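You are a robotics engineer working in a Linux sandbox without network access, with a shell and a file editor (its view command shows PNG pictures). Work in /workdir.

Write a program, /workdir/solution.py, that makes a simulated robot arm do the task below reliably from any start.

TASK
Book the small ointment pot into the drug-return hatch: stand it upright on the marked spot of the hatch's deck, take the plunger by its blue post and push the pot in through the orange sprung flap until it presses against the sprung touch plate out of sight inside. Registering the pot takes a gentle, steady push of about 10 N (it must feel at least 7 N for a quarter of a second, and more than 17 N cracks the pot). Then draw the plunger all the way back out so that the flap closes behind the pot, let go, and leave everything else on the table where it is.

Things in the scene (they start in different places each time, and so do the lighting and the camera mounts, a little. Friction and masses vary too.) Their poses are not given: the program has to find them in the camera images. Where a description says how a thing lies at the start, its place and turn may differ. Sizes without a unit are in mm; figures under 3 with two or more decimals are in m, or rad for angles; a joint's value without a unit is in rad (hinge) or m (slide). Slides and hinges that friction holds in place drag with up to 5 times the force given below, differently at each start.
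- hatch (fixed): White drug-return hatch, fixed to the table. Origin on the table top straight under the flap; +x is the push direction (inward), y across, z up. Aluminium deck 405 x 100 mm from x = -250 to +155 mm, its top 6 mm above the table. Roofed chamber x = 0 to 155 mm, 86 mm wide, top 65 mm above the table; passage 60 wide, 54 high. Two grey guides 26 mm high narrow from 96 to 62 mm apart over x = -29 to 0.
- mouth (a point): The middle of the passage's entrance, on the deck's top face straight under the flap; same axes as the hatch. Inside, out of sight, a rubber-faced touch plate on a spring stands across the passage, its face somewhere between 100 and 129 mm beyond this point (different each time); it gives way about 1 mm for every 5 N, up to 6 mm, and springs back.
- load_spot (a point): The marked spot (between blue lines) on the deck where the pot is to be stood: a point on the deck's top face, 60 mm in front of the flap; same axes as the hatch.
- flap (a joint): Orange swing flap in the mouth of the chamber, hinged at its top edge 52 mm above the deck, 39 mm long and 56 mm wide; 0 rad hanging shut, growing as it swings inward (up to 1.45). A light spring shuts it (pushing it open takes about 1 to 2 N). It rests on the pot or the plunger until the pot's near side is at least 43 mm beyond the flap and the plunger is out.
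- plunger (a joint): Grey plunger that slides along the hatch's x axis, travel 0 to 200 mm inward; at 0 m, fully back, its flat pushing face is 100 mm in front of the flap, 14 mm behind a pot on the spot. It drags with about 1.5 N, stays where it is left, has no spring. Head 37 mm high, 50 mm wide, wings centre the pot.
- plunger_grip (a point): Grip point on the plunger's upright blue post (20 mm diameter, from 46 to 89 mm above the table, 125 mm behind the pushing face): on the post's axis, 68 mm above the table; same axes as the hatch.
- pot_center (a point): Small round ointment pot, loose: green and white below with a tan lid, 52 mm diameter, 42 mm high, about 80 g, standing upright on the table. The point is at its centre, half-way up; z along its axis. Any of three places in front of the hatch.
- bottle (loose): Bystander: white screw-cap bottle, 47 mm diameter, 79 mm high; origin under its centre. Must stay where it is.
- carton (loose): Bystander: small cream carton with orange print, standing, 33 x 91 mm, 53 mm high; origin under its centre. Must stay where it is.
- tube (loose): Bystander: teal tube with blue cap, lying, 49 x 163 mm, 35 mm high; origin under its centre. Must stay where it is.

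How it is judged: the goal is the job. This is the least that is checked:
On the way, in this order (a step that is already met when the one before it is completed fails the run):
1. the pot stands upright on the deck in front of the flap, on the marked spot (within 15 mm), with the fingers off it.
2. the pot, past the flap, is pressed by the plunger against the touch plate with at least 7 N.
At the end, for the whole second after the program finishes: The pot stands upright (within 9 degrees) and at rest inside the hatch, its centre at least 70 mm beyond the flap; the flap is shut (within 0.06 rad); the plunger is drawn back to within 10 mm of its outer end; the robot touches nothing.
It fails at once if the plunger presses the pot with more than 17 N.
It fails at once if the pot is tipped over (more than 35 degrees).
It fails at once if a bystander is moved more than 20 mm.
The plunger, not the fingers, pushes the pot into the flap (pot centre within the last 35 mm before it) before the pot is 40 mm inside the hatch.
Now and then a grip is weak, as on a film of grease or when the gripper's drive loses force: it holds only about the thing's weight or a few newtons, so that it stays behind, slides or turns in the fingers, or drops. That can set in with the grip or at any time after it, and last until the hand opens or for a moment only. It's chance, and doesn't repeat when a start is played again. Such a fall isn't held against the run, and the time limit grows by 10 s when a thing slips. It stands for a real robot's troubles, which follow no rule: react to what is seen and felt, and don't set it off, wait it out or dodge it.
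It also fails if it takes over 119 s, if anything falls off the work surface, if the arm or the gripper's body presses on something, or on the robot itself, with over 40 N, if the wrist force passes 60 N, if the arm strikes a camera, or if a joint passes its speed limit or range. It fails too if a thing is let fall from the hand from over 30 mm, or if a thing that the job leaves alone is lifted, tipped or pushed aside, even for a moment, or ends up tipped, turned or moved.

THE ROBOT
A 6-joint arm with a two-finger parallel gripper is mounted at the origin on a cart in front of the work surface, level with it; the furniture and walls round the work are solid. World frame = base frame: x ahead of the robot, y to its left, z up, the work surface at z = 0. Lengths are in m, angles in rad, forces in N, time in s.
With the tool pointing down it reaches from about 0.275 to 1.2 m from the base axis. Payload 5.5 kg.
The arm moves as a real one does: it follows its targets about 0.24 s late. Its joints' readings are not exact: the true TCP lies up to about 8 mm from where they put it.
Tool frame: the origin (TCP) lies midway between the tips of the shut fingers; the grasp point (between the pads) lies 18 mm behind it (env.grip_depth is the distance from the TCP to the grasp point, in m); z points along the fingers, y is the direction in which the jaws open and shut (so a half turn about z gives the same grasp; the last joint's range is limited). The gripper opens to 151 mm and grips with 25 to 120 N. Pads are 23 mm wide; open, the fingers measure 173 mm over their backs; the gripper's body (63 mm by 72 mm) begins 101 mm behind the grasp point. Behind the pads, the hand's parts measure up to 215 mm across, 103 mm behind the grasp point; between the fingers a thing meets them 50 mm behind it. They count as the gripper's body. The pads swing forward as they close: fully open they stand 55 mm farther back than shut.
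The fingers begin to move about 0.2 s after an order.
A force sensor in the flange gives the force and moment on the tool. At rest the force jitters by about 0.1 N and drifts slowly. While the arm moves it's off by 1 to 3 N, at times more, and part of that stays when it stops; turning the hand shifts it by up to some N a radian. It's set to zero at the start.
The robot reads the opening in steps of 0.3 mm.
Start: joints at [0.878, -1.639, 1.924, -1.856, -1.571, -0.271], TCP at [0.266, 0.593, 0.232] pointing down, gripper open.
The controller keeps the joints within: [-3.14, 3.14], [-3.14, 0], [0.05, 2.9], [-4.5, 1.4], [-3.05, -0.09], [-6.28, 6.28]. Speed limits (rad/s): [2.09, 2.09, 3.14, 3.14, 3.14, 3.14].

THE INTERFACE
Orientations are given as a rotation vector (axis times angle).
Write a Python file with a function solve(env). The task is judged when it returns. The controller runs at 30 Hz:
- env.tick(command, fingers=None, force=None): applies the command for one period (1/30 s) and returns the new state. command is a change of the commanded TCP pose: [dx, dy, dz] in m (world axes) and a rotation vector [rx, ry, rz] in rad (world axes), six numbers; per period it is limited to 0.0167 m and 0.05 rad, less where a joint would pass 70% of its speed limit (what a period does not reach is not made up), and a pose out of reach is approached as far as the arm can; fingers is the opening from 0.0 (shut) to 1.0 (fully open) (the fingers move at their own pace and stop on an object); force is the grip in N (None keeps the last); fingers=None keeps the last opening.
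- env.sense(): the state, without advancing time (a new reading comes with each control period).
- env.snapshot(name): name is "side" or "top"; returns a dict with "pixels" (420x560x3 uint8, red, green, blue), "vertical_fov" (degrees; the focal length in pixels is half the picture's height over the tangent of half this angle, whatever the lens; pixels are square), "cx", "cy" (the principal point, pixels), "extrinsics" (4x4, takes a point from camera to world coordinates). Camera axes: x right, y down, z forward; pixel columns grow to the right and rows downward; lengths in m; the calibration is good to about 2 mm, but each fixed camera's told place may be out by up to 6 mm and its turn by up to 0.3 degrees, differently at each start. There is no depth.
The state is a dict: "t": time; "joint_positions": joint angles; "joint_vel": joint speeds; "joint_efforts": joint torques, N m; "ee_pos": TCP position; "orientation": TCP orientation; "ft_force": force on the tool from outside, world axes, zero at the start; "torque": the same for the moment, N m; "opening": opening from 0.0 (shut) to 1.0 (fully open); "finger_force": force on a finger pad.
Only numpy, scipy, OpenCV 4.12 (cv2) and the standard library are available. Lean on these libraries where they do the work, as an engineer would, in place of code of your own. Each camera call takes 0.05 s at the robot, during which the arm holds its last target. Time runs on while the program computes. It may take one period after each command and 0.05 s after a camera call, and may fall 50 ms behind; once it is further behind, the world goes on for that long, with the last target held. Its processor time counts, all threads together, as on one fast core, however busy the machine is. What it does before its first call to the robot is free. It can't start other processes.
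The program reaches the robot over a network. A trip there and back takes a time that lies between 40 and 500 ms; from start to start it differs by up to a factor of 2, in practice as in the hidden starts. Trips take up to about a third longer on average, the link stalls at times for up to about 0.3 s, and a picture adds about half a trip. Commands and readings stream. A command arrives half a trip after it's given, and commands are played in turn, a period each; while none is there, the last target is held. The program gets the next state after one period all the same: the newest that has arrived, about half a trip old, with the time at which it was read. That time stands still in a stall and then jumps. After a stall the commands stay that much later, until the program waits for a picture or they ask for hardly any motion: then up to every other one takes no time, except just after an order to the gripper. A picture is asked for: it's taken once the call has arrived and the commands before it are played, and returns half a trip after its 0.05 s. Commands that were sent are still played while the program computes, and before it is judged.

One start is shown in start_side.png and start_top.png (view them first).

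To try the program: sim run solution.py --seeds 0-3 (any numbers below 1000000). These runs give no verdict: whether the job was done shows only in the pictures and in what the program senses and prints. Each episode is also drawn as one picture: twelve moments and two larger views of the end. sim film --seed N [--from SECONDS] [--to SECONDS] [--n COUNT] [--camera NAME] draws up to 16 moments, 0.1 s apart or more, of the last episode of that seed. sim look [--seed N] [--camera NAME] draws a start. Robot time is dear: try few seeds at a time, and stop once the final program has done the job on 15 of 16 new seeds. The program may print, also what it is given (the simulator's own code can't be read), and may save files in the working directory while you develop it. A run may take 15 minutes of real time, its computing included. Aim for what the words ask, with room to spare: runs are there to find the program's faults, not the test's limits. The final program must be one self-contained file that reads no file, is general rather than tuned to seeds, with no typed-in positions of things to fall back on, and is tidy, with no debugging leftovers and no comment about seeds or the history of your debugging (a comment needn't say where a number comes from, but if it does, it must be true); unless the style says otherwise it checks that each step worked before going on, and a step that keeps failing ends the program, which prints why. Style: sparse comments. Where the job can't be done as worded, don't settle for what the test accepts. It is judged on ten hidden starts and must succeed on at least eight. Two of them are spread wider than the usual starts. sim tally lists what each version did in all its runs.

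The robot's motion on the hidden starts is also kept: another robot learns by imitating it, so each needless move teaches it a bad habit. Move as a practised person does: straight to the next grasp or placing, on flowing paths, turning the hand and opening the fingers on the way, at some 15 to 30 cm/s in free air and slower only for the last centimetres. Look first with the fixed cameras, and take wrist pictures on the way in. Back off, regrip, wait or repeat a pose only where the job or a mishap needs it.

View /workdir/start_side.png

View /workdir/start_top.png

```bash
cd /workdir; ls -la; sim --help; sim run --help; sim look --help; sim film --help; nproc; python3 -c "import sys; print(sys.version)"; pip list 2>/dev/null
```

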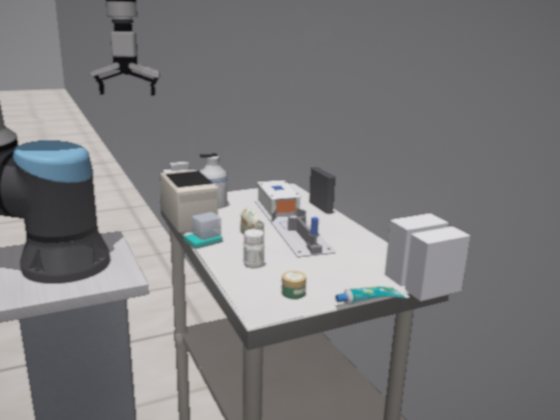

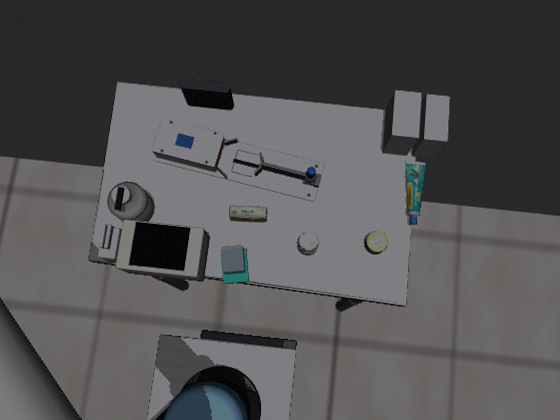

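```text
total 496
drwxr-xr-x  3 agent agent   4096 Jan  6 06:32 .
drwxr-xr-x 23 root  root    4096 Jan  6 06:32 ..
drwxr-xr-x  2 agent agent   4096 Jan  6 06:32 pics
-rw-r--r--  1 agent agent 206357 Jan  1  1970 start_side.png
-rw-r--r--  1 agent agent 285271 Jan  1  1970 start_top.png
usage: sim [-h] {run,look,film,tally} ...

positional arguments:
  {run,look,film,tally}

options:
  -h, --help            show this help message and exit
usage: sim run [-h] [--seeds SEEDS] [--film] program

positional arguments:
  program

options:
  -h, --help     show this help message and exit
  --seeds SEEDS
  --film
usage: sim look [-h] [--seed SEED] [--camera CAMERA]

options:
  -h, --help       show this help message and exit
  --seed SEED
  --camera CAMERA
usage: sim film [-h] [--seed SEED] [--from START] [--to STOP] [--n N]
                [--camera CAMERA]

options:
  -h, --help       show this help message and exit
  --seed SEED
  --from START
  --to STOP
  --n N
  --camera CAMERA
4
3.13.15 (main, Aug  5 2026, 12:25:43) [GCC 15.3.0]
```

```bash
cd /workdir; for s in 0 1 2; do sim look --seed $s; done; ls -la pics; sim tally; python3 -c "import cv2,scipy,numpy;print(cv2.__version__,scipy.__version__,numpy.__version__)"; python3 -c "import matplotlib"
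```

```text
picture: /workdir/pics/look_1.png
picture: /workdir/pics/look_2.png
picture: /workdir/pics/look_3.png
total 628
drwxr-xr-x 2 agent agent   4096 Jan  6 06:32 .
drwxr-xr-x 3 agent agent   4096 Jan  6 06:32 ..
-rw-r--r-- 1 agent agent 208792 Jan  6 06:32 look_1.png
-rw-r--r-- 1 agent agent 212026 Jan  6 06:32 look_2.png
-rw-r--r-- 1 agent agent 209228 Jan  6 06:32 look_3.png
no runs yet
4.12.0 1.16.1 2.3.5
Traceback (most recent call last):
  File "<string>", line 1, in <module>
    import matplotlib
ModuleNotFoundError: No module named 'matplotlib'
```

```bash
cd /workdir; mkdir -p data; cat > grab.py <<'E'
import pickle, os, time, numpy as np
def solve(env):
    s=env.sense()
    d={'s':s}
    for n in ('top','side'):
        d[n]=env.snapshot(n)
    k=len(os.listdir('/workdir/data'))
    pickle.dump(d,open('/workdir/data/g%d.pkl'%k,'wb'))
    print(k, env.sense()['t'])
    if k==0:
        print(s, env.grip_depth, [a for a in dir(env) if a[0]!='_'])
        for n in ('top','side'): print({a:b for a,b in d[n].items() if a!='pixels'})
E
time sim run grab.py --seeds 0-3; ls data pics
```

View /workdir/pics/look_1.png

```text
seed 0: ran (2.36 s)
  peaks (forces smoothed over 0.04 s; joint_speed as a share of its limit): {'wrist_N': 0.04, 'joint_speed': 0.0}
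  printed:
    1 0.9083
seed 1: ran (2.39 s)
  peaks (forces smoothed over 0.04 s; joint_speed as a share of its limit): {'wrist_N': 0.04, 'joint_speed': 0.0}
  printed:
    2 0.8917
seed 2: ran (2.38 s)
  peaks (forces smoothed over 0.04 s; joint_speed as a share of its limit): {'wrist_N': 0.04, 'joint_speed': 0.0}
  printed:
    3 0.9
seed 3: ran (2.15 s)
  peaks (forces smoothed over 0.04 s; joint_speed as a share of its limit): {'wrist_N': 0.04, 'joint_speed': 0.0}
  printed:
    0 0.7083
    {'t': 0.0, 'joint_positions': array([ 0.87800184, -1.63869874,  1.92419918, -1.85629963, -1.57079605,
           -0.27100014]), 'joint_vel': array([-0.00037052,  0.00056868,  0.00021324,  0.00015058,  0.0003121 ,
           -0.00100446]), 'joint_efforts': array([-5.55705173e-04, -4.05452645e+01, -4.71057256e+01, -4.49176692e+00,
           -1.30223802e-02, -1.23277209e-03]), 'ee_pos': array([0.26612167, 0.59304397, 0.23201059]), 'orientation': array([-2.63725167e+00, -1.70719096e+00, -4.17975355e-06]), 'ft_force': array([0., 0., 0.]), 'torque': array([-0.00504733,  0.00079055,  0.00384771]), 'finger_force': 0.0, 'opening': 0.9997679045092838} 0.018 ['PlanningError', 'grip_depth', 'sense', 'snapshot', 'tick']
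    {'vertical_fov': 39.60141740648977, 'cx': 282.7428050631492, 'cy': 207.19461891306227, 'extrinsics': array([[-0.01227078, -0.98101616,  0.19353742,  0.20428657],
           [-0.99991086,  0.01305715,  0.00278803, -0.10573038],
           [-0.00526215, -0.19348595, -0.98108893,  1.37489801],
           [ 0.        ,  0.        ,  0.        ,  1.        ]])}
    {'vertical_fov': 41.763486998565135, 'cx': 280.115521697662, 'cy': 212.51626924251673, 'extrinsics': array([[ 0.89495312, -0.14243508,  0.42281339, -0.0939437 ],
           [-0.44523774, -0.34602794,  0.82584988, -1.20867042],
           [ 0.02867526, -0.9273494 , -0.37309626,  0.55800165],
           [ 0.        ,  0.        ,  0.        ,  1.        ]])}
4 run
data:
g0.pkl
g1.pkl
g2.pkl
g3.pkl

pics:
look_1.png
look_2.png
look_3.png

real	0m5.615s
user	0m0.040s
sys	0m0.008s
```

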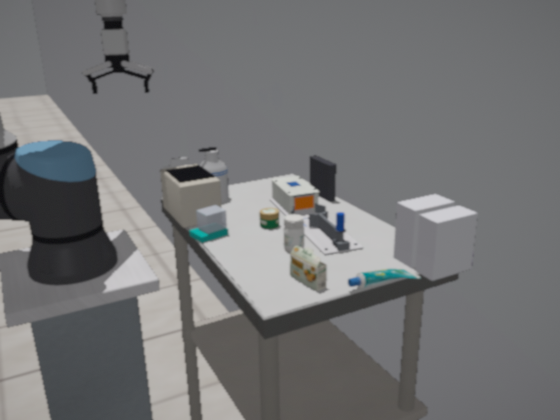

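```bash
cd /workdir; cat > grab.py <<'E'
import pickle, numpy as np
def solve(env):
    d={'s':env.sense()}
    for n in ('top','side'):
        d[n]=env.snapshot(n)
    k='%06d'%(abs(d['top']['extrinsics'][0,3])*1e7%1e6)
    pickle.dump(d,open('/workdir/data/k%s.pkl'%k,'wb'))
    print(k)
E
rm data/*; sim run grab.py --seeds 0-15 > log.txt; python3 - <<'E'
import re,os,pickle,cv2,numpy as np
t=open('log.txt').read()
for s,k in re.findall(r'seed (\d+):.*?printed:\s+(\d+)',t,re.S): os.rename(f'data/k{k}.pkl',f'data/s{s}.pkl')
for cam,(x0,x1,y0,y1) in (('top',(70,470,40,340)),('side',(130,490,120,360))):
    ims=[pickle.load(open(f'data/s{s}.pkl','rb'))[cam]['pixels'][y0:y1,x0:x1,::-1] for s in range(16)]
    cv2.imwrite(f'pics/all_{cam}.png',np.vstack([np.hstack(ims[i:i+4]) for i in range(0,16,4)]))
E
```

View /workdir/pics/all_top.png

View /workdir/pics/all_side.png

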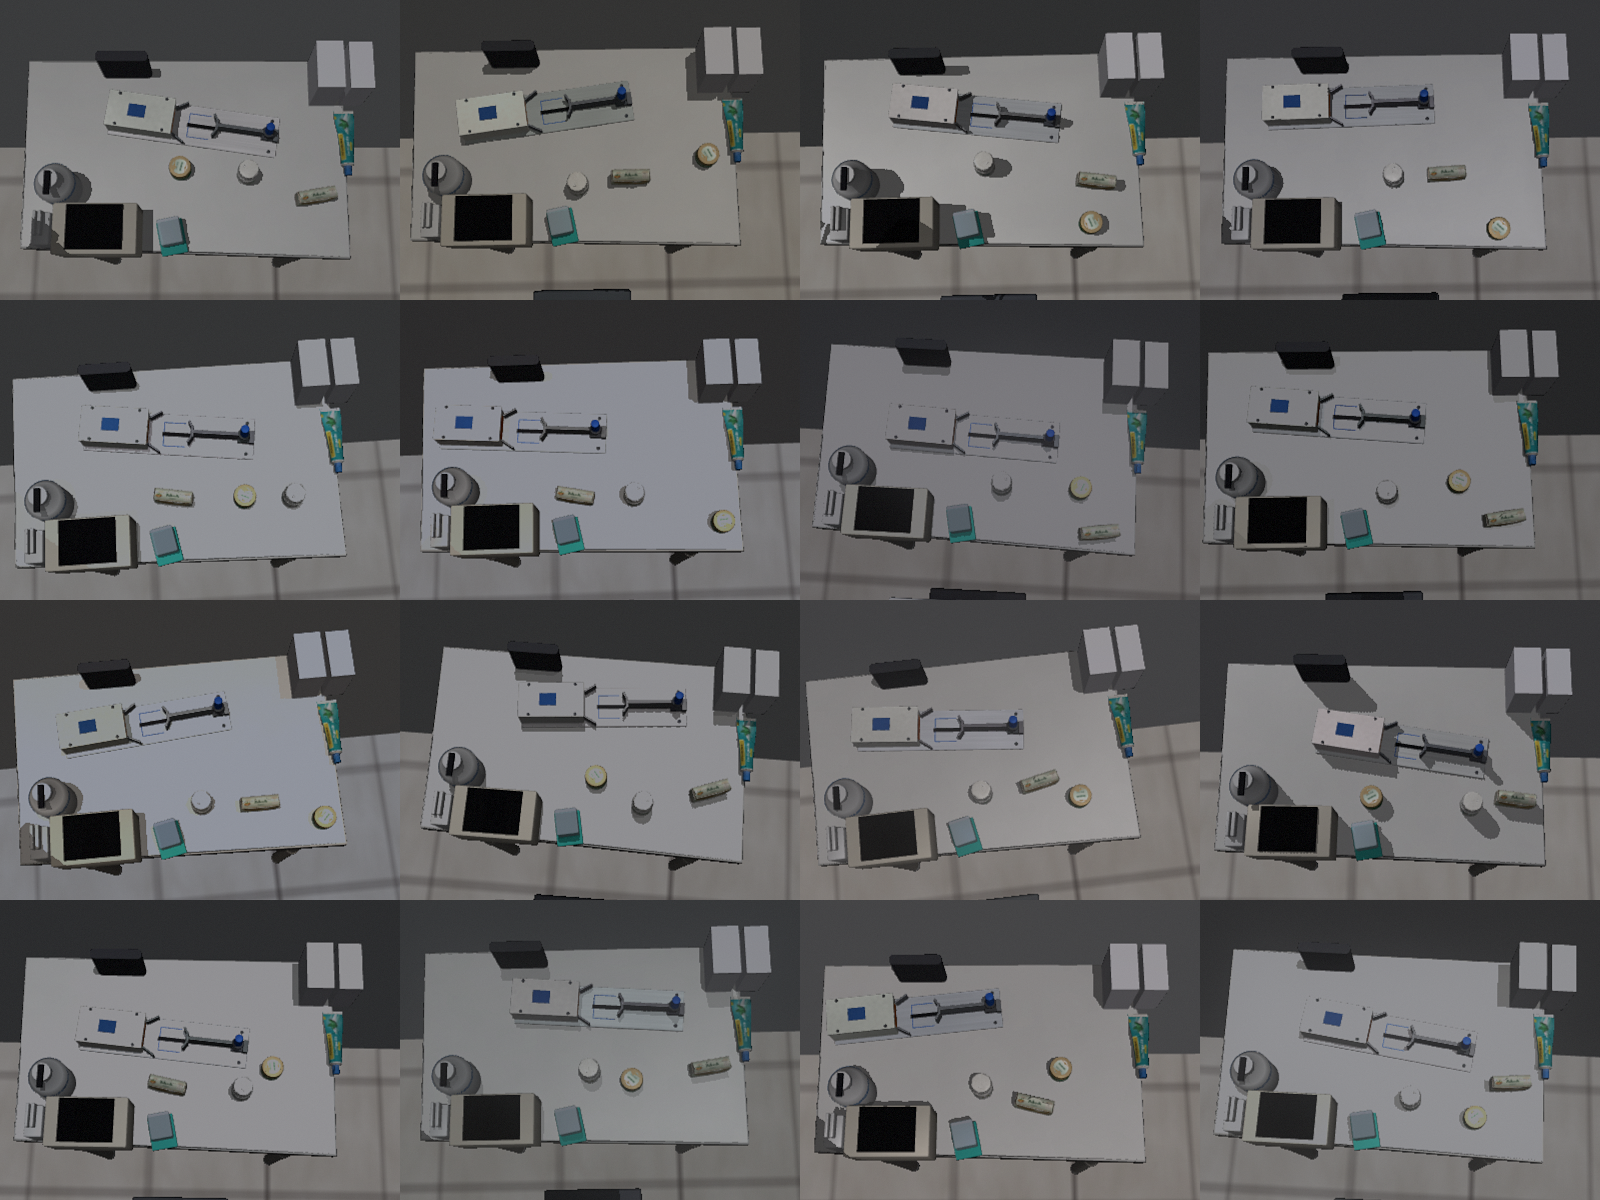

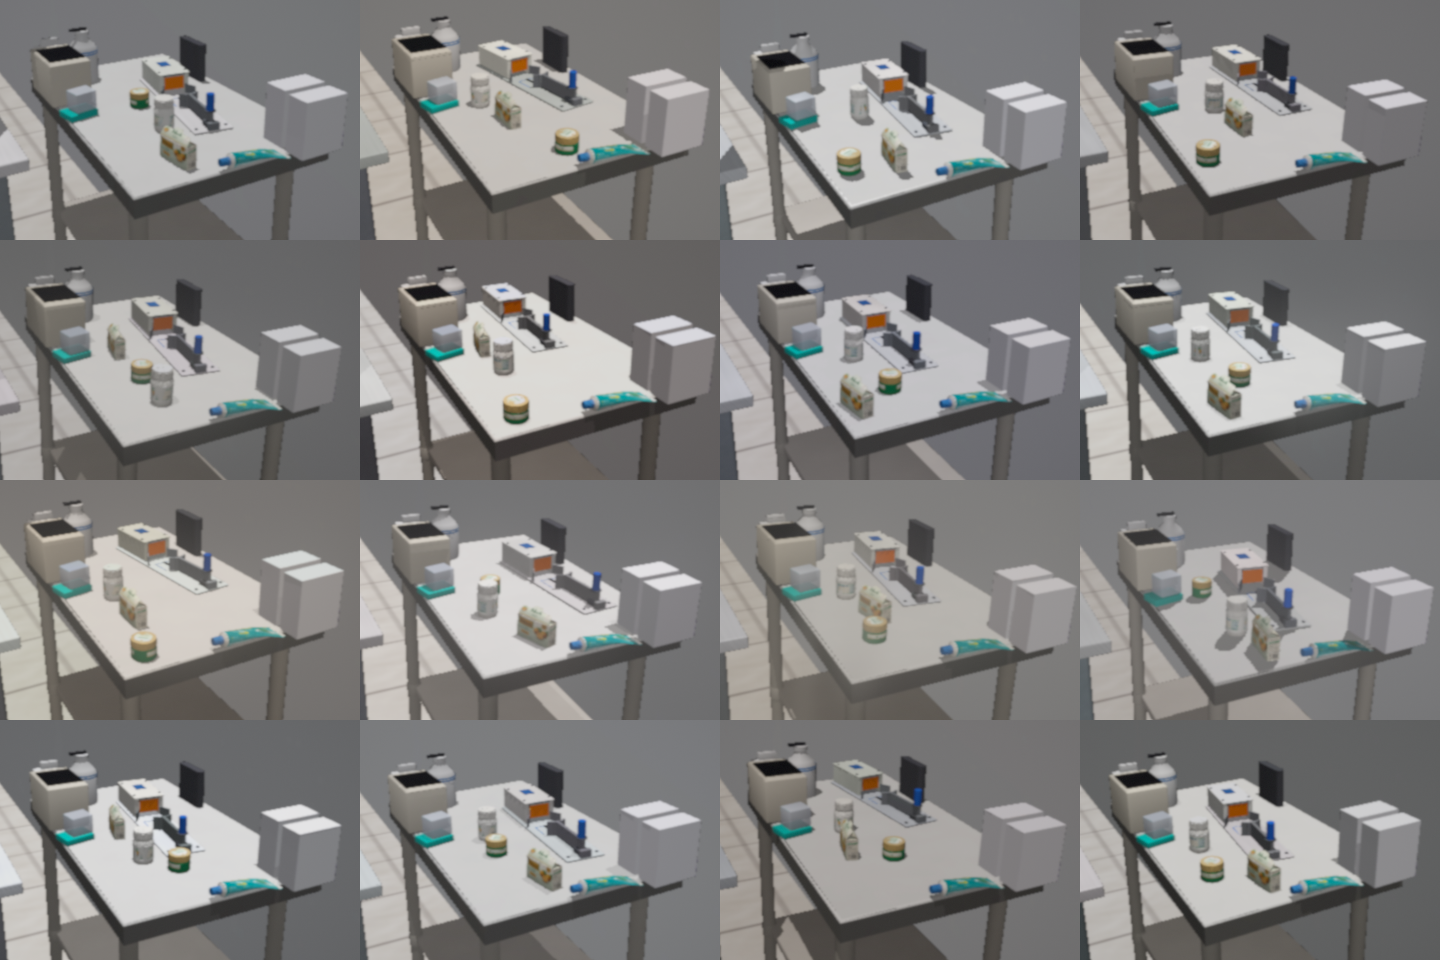

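```bash
cd /workdir; cat > u.py <<'E'
import pickle,cv2,numpy as np
def load(s): return pickle.load(open(f'/workdir/data/s{s}.pkl','rb'))
def proj(c,P):
    E=c['extrinsics'];f=210/np.tan(np.radians(c['vertical_fov'])/2)
    q=(np.asarray(P,float)-E[:3,3])@E[:3,:3]
    return q[...,:2]/q[...,2:]*f+[c['cx'],c['cy']]
def ortho(c,z,x0=.25,x1=.85,y0=-.55,y1=.4,res=.001):
    X,Y=np.meshgrid(np.arange(x1,x0,-res),np.arange(y1,y0,-res),indexing='ij')
    uv=proj(c,np.stack([X,Y,X*0+z],-1)).astype(np.float32)
    return cv2.remap(c['pixels'],uv[...,0],uv[...,1],cv2.INTER_CUBIC)
E
python3 - <<'E'
from u import *
a=load(3)['top']['pixels'][110:290,120:400,::-1]
b=load(2)['top']['pixels'][110:290,140:420,::-1]
cv2.imwrite('pics/z.png',cv2.convertScaleAbs(cv2.resize(np.vstack([a,b]),None,fx=5,fy=5,interpolation=cv2.INTER_CUBIC),alpha=1.5))
a=load(3)['side']['pixels'][150:300,220:400,::-1]
b=load(5)['side']['pixels'][150:310,220:400,::-1][10:]
cv2.imwrite('pics/z2.png',cv2.resize(np.hstack([a,b]),None,fx=5,fy=5,interpolation=cv2.INTER_CUBIC))
cv2.imwrite('pics/o.png',ortho(load(3)['top'],0)[...,::-1])
for s in range(16):
  d=load(s);print([(np.round(d[c]['extrinsics'][:3,3],3),round(d[c]['vertical_fov'],1)) for c in('top','side')])
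E
```

View /workdir/pics/z.png

View /workdir/pics/z2.png

View /workdir/pics/o.png

```text
[(array([ 0.203, -0.087,  1.356]), 39.6), (array([-0.094, -1.206,  0.543]), 41.8)]
[(array([ 0.203, -0.098,  1.351]), 39.6), (array([-0.076, -1.201,  0.566]), 41.8)]
[(array([ 0.189, -0.105,  1.38 ]), 39.6), (array([-0.071, -1.206,  0.561]), 41.8)]
[(array([ 0.204, -0.106,  1.375]), 39.6), (array([-0.094, -1.209,  0.558]), 41.8)]
[(array([ 0.205, -0.1  ,  1.348]), 39.6), (array([-0.087, -1.2  ,  0.567]), 41.8)]
[(array([ 0.179, -0.099,  1.378]), 39.6), (array([-0.065, -1.211,  0.552]), 41.8)]
[(array([ 0.187, -0.118,  1.379]), 39.6), (array([-0.091, -1.211,  0.567]), 41.8)]
[(array([ 0.204, -0.089,  1.348]), 39.6), (array([-0.092, -1.225,  0.537]), 41.8)]
[(array([ 0.178, -0.093,  1.37 ]), 39.6), (array([-0.065, -1.198,  0.56 ]), 41.8)]
[(array([ 0.177, -0.104,  1.375]), 39.6), (array([-0.075, -1.226,  0.55 ]), 41.8)]
[(array([ 0.192, -0.103,  1.381]), 39.6), (array([-0.079, -1.186,  0.543]), 41.8)]
[(array([ 0.18 , -0.101,  1.349]), 39.6), (array([-0.088, -1.209,  0.548]), 41.8)]
[(array([ 0.184, -0.107,  1.381]), 39.6), (array([-0.071, -1.218,  0.563]), 41.8)]
[(array([ 0.203, -0.113,  1.358]), 39.6), (array([-0.066, -1.224,  0.547]), 41.8)]
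[(array([ 0.179, -0.104,  1.349]), 39.6), (array([-0.061, -1.192,  0.547]), 41.8)]
[(array([ 0.183, -0.115,  1.348]), 39.6), (array([-0.061, -1.223,  0.561]), 41.8)]
```

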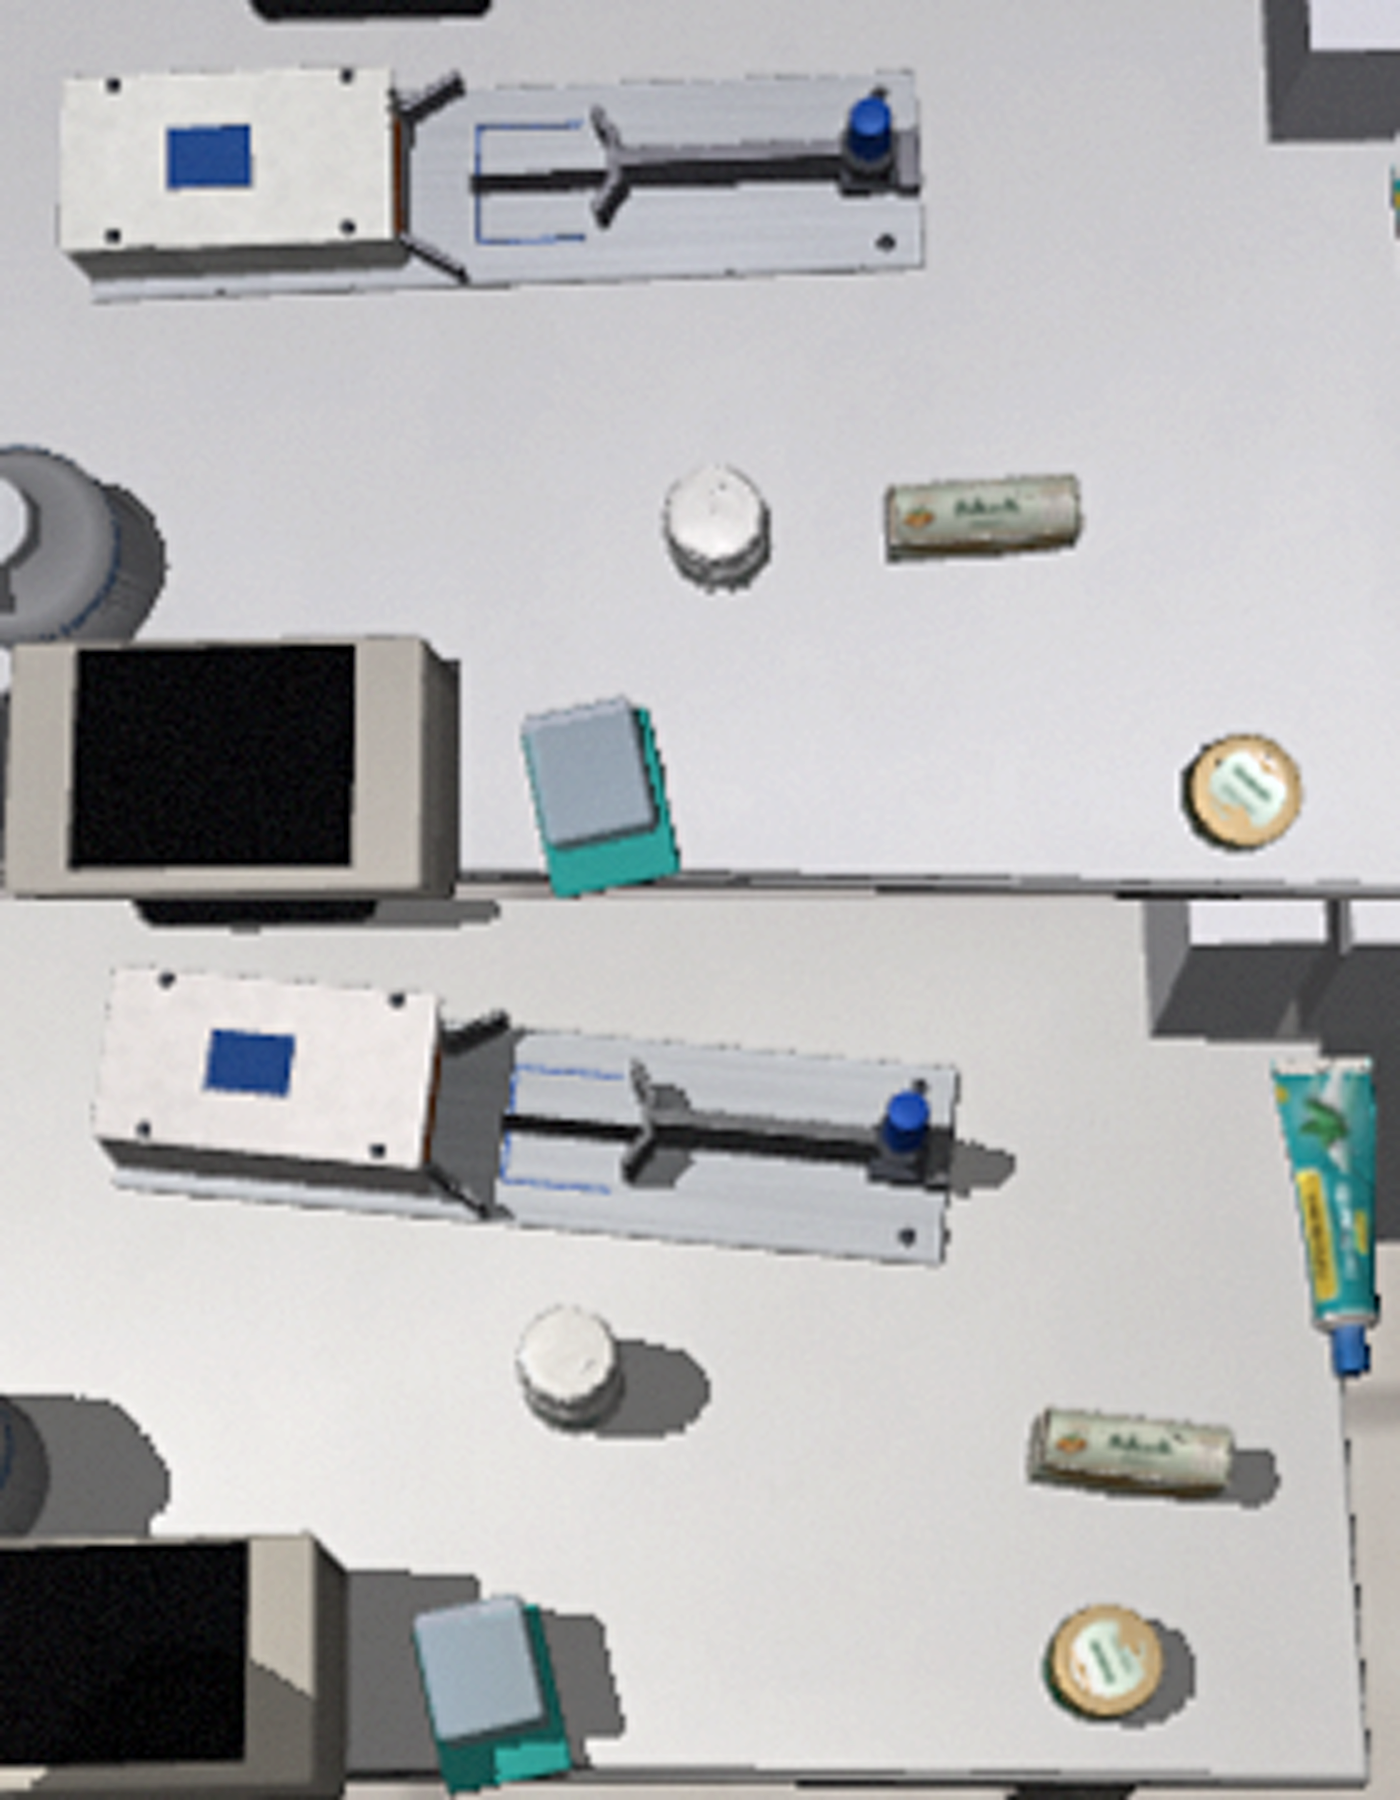

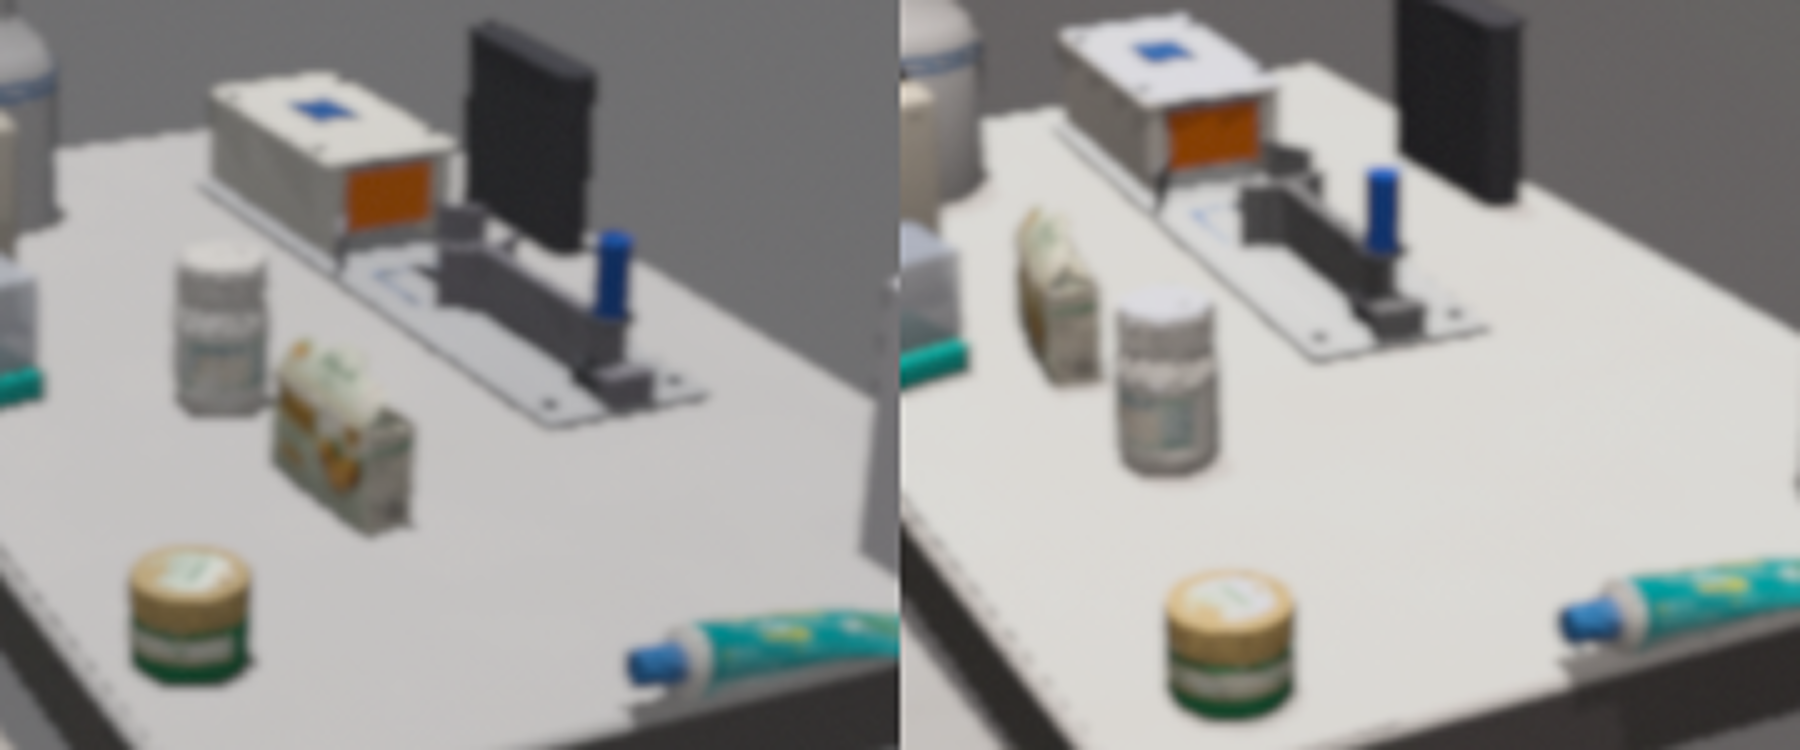

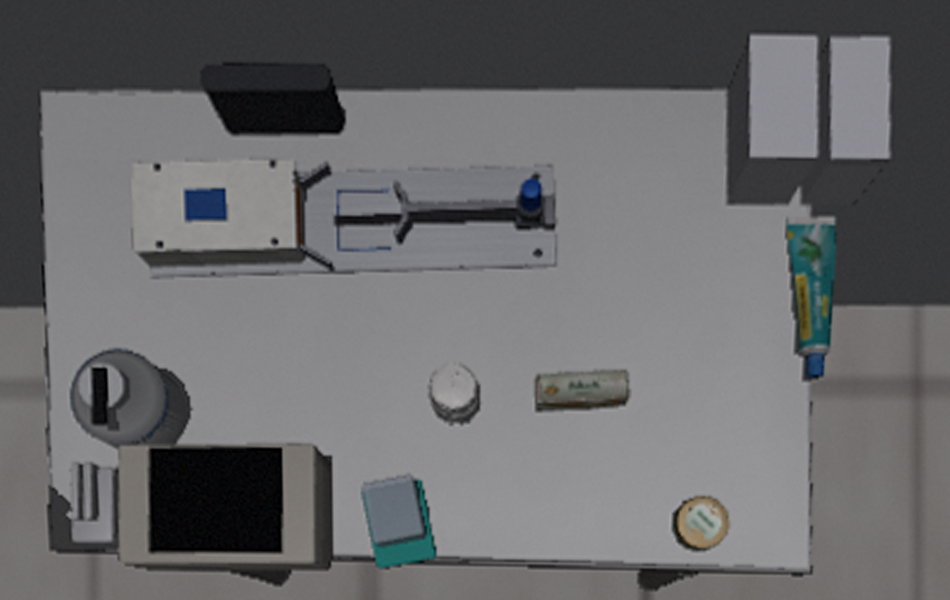

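```bash
cd /workdir; cat > p1.py <<'E'
from u import *
def ray(c,uv):
    E=c['extrinsics'];f=210/np.tan(np.radians(c['vertical_fov'])/2)
    return E[:3,3],E[:3,:3]@np.array([(uv[0]-c['cx'])/f,(uv[1]-c['cy'])/f,1])
def onz(c,uv,z):
    o,d=ray(c,uv);return o+d*(z-o[2])/d[2]
def blues(c):
    p=c['pixels'].astype(np.float32)
    b=(p[...,2]-p[...,0])/(p.sum(2)/3+10)
    m=(b>0.45)&(p[...,2]>1.25*p[...,1])
    n,l,st,ce=cv2.connectedComponentsWithStats(m.astype(np.uint8))
    return [(st[i,4],ce[i]) for i in range(1,n) if 25<st[i,4]<400]
for s in range(16):
    d=load(s)
    print(s,[(int(a),np.round(onz(d['top'],ce,.066)[:2]*1000,1).tolist()) for a,ce in blues(d['top'])])
    print('   ',[(int(a),np.round(onz(d['side'],ce,.066)[:2]*1000,1).tolist()) for a,ce in blues(d['side'])])
cv2.imwrite('pics/o.png',np.vstack([np.hstack([ortho(load(s)['top'],0,.2,.85,-.5,.42,.00125)[...,::-1] for s in r]) for r in ((0,8),(9,11))]))
E
python3 p1.py
```

View /workdir/pics/o.png

```text
0 [(194, [617.1, 86.6]), (94, [571.5, -220.4]), (71, [473.1, -394.4])]
    [(121, [559.3, -226.5]), (71, [425.0, -478.6])]
1 [(96, [620.7, -129.1]), (202, [579.5, 177.1]), (64, [466.0, -386.9])]
    [(106, [625.0, -145.3]), (71, [433.8, -478.1])]
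2 [(182, [628.1, 114.0]), (91, [590.2, -194.2]), (62, [475.4, -394.8])]
    [(120, [590.2, -182.2]), (68, [438.7, -463.7])]
3 [(89, [633.9, -129.5]), (182, [624.8, 179.6]), (66, [471.8, -400.1])]
    [(95, [632.3, -129.9]), (66, [431.3, -476.9])]
4 [(204, [602.5, 116.1]), (88, [562.8, -189.9]), (65, [463.2, -392.2])]
    [(88, [566.2, -194.1]), (57, [430.7, -474.8])]
5 [(191, [593.7, 240.9]), (86, [573.2, -66.8]), (64, [467.6, -394.0])]
    [(83, [577.4, -54.0]), (71, [435.0, -468.5])]
6 [(193, [549.4, 118.1]), (49, [544.0, -192.8]), (56, [472.5, -397.7]), (94, [52.3, 4.1]), (36, [46.7, 39.9]), (106, [19.3, 78.5]), (111, [34.6, -34.4]), (44, [0.7, -59.2])]
    [(112, [544.7, -182.3]), (71, [438.9, -465.5])]
7 [(210, [605.1, 177.9]), (90, [580.6, -131.5]), (72, [473.6, -393.5])]
    [(64, [586.6, -108.1]), (43, [428.9, -470.9])]
8 [(86, [627.8, -139.0]), (189, [600.4, 169.9]), (66, [468.6, -396.9])]
    [(61, [634.1, -136.8]), (41, [435.7, -478.2])]
9 [(92, [653.2, -228.8]), (192, [627.4, 79.8]), (65, [476.0, -393.0])]
    [(87, [644.6, -219.8]), (53, [427.6, -473.9])]
10 [(77, [575.0, -135.6]), (192, [607.4, 172.8]), (62, [469.6, -392.2])]
    [(90, [577.1, -123.0]), (59, [432.3, -464.2])]
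11 [(193, [566.3, 58.3]), (95, [523.6, -248.0]), (68, [462.7, -394.9])]
    [(123, [538.0, -234.0]), (59, [437.4, -464.9])]
12 [(191, [566.1, 141.1]), (84, [535.4, -166.6]), (60, [469.5, -391.3])]
    [(105, [528.2, -166.5]), (65, [428.9, -470.1])]
13 [(194, [627.2, 68.8]), (64, [607.1, -242.8]), (62, [474.6, -394.0])]
    [(117, [597.6, -243.1]), (72, [432.3, -474.8])]
14 [(99, [645.1, -41.3]), (195, [609.7, 266.7]), (66, [469.4, -388.2])]
    [(155, [644.5, -44.7]), (75, [428.4, -476.4])]
15 [(193, [572.9, 95.9]), (56, [536.1, -212.7]), (54, [470.4, -392.7])]
    [(124, [526.1, -221.0]), (72, [431.0, -477.0])]
```

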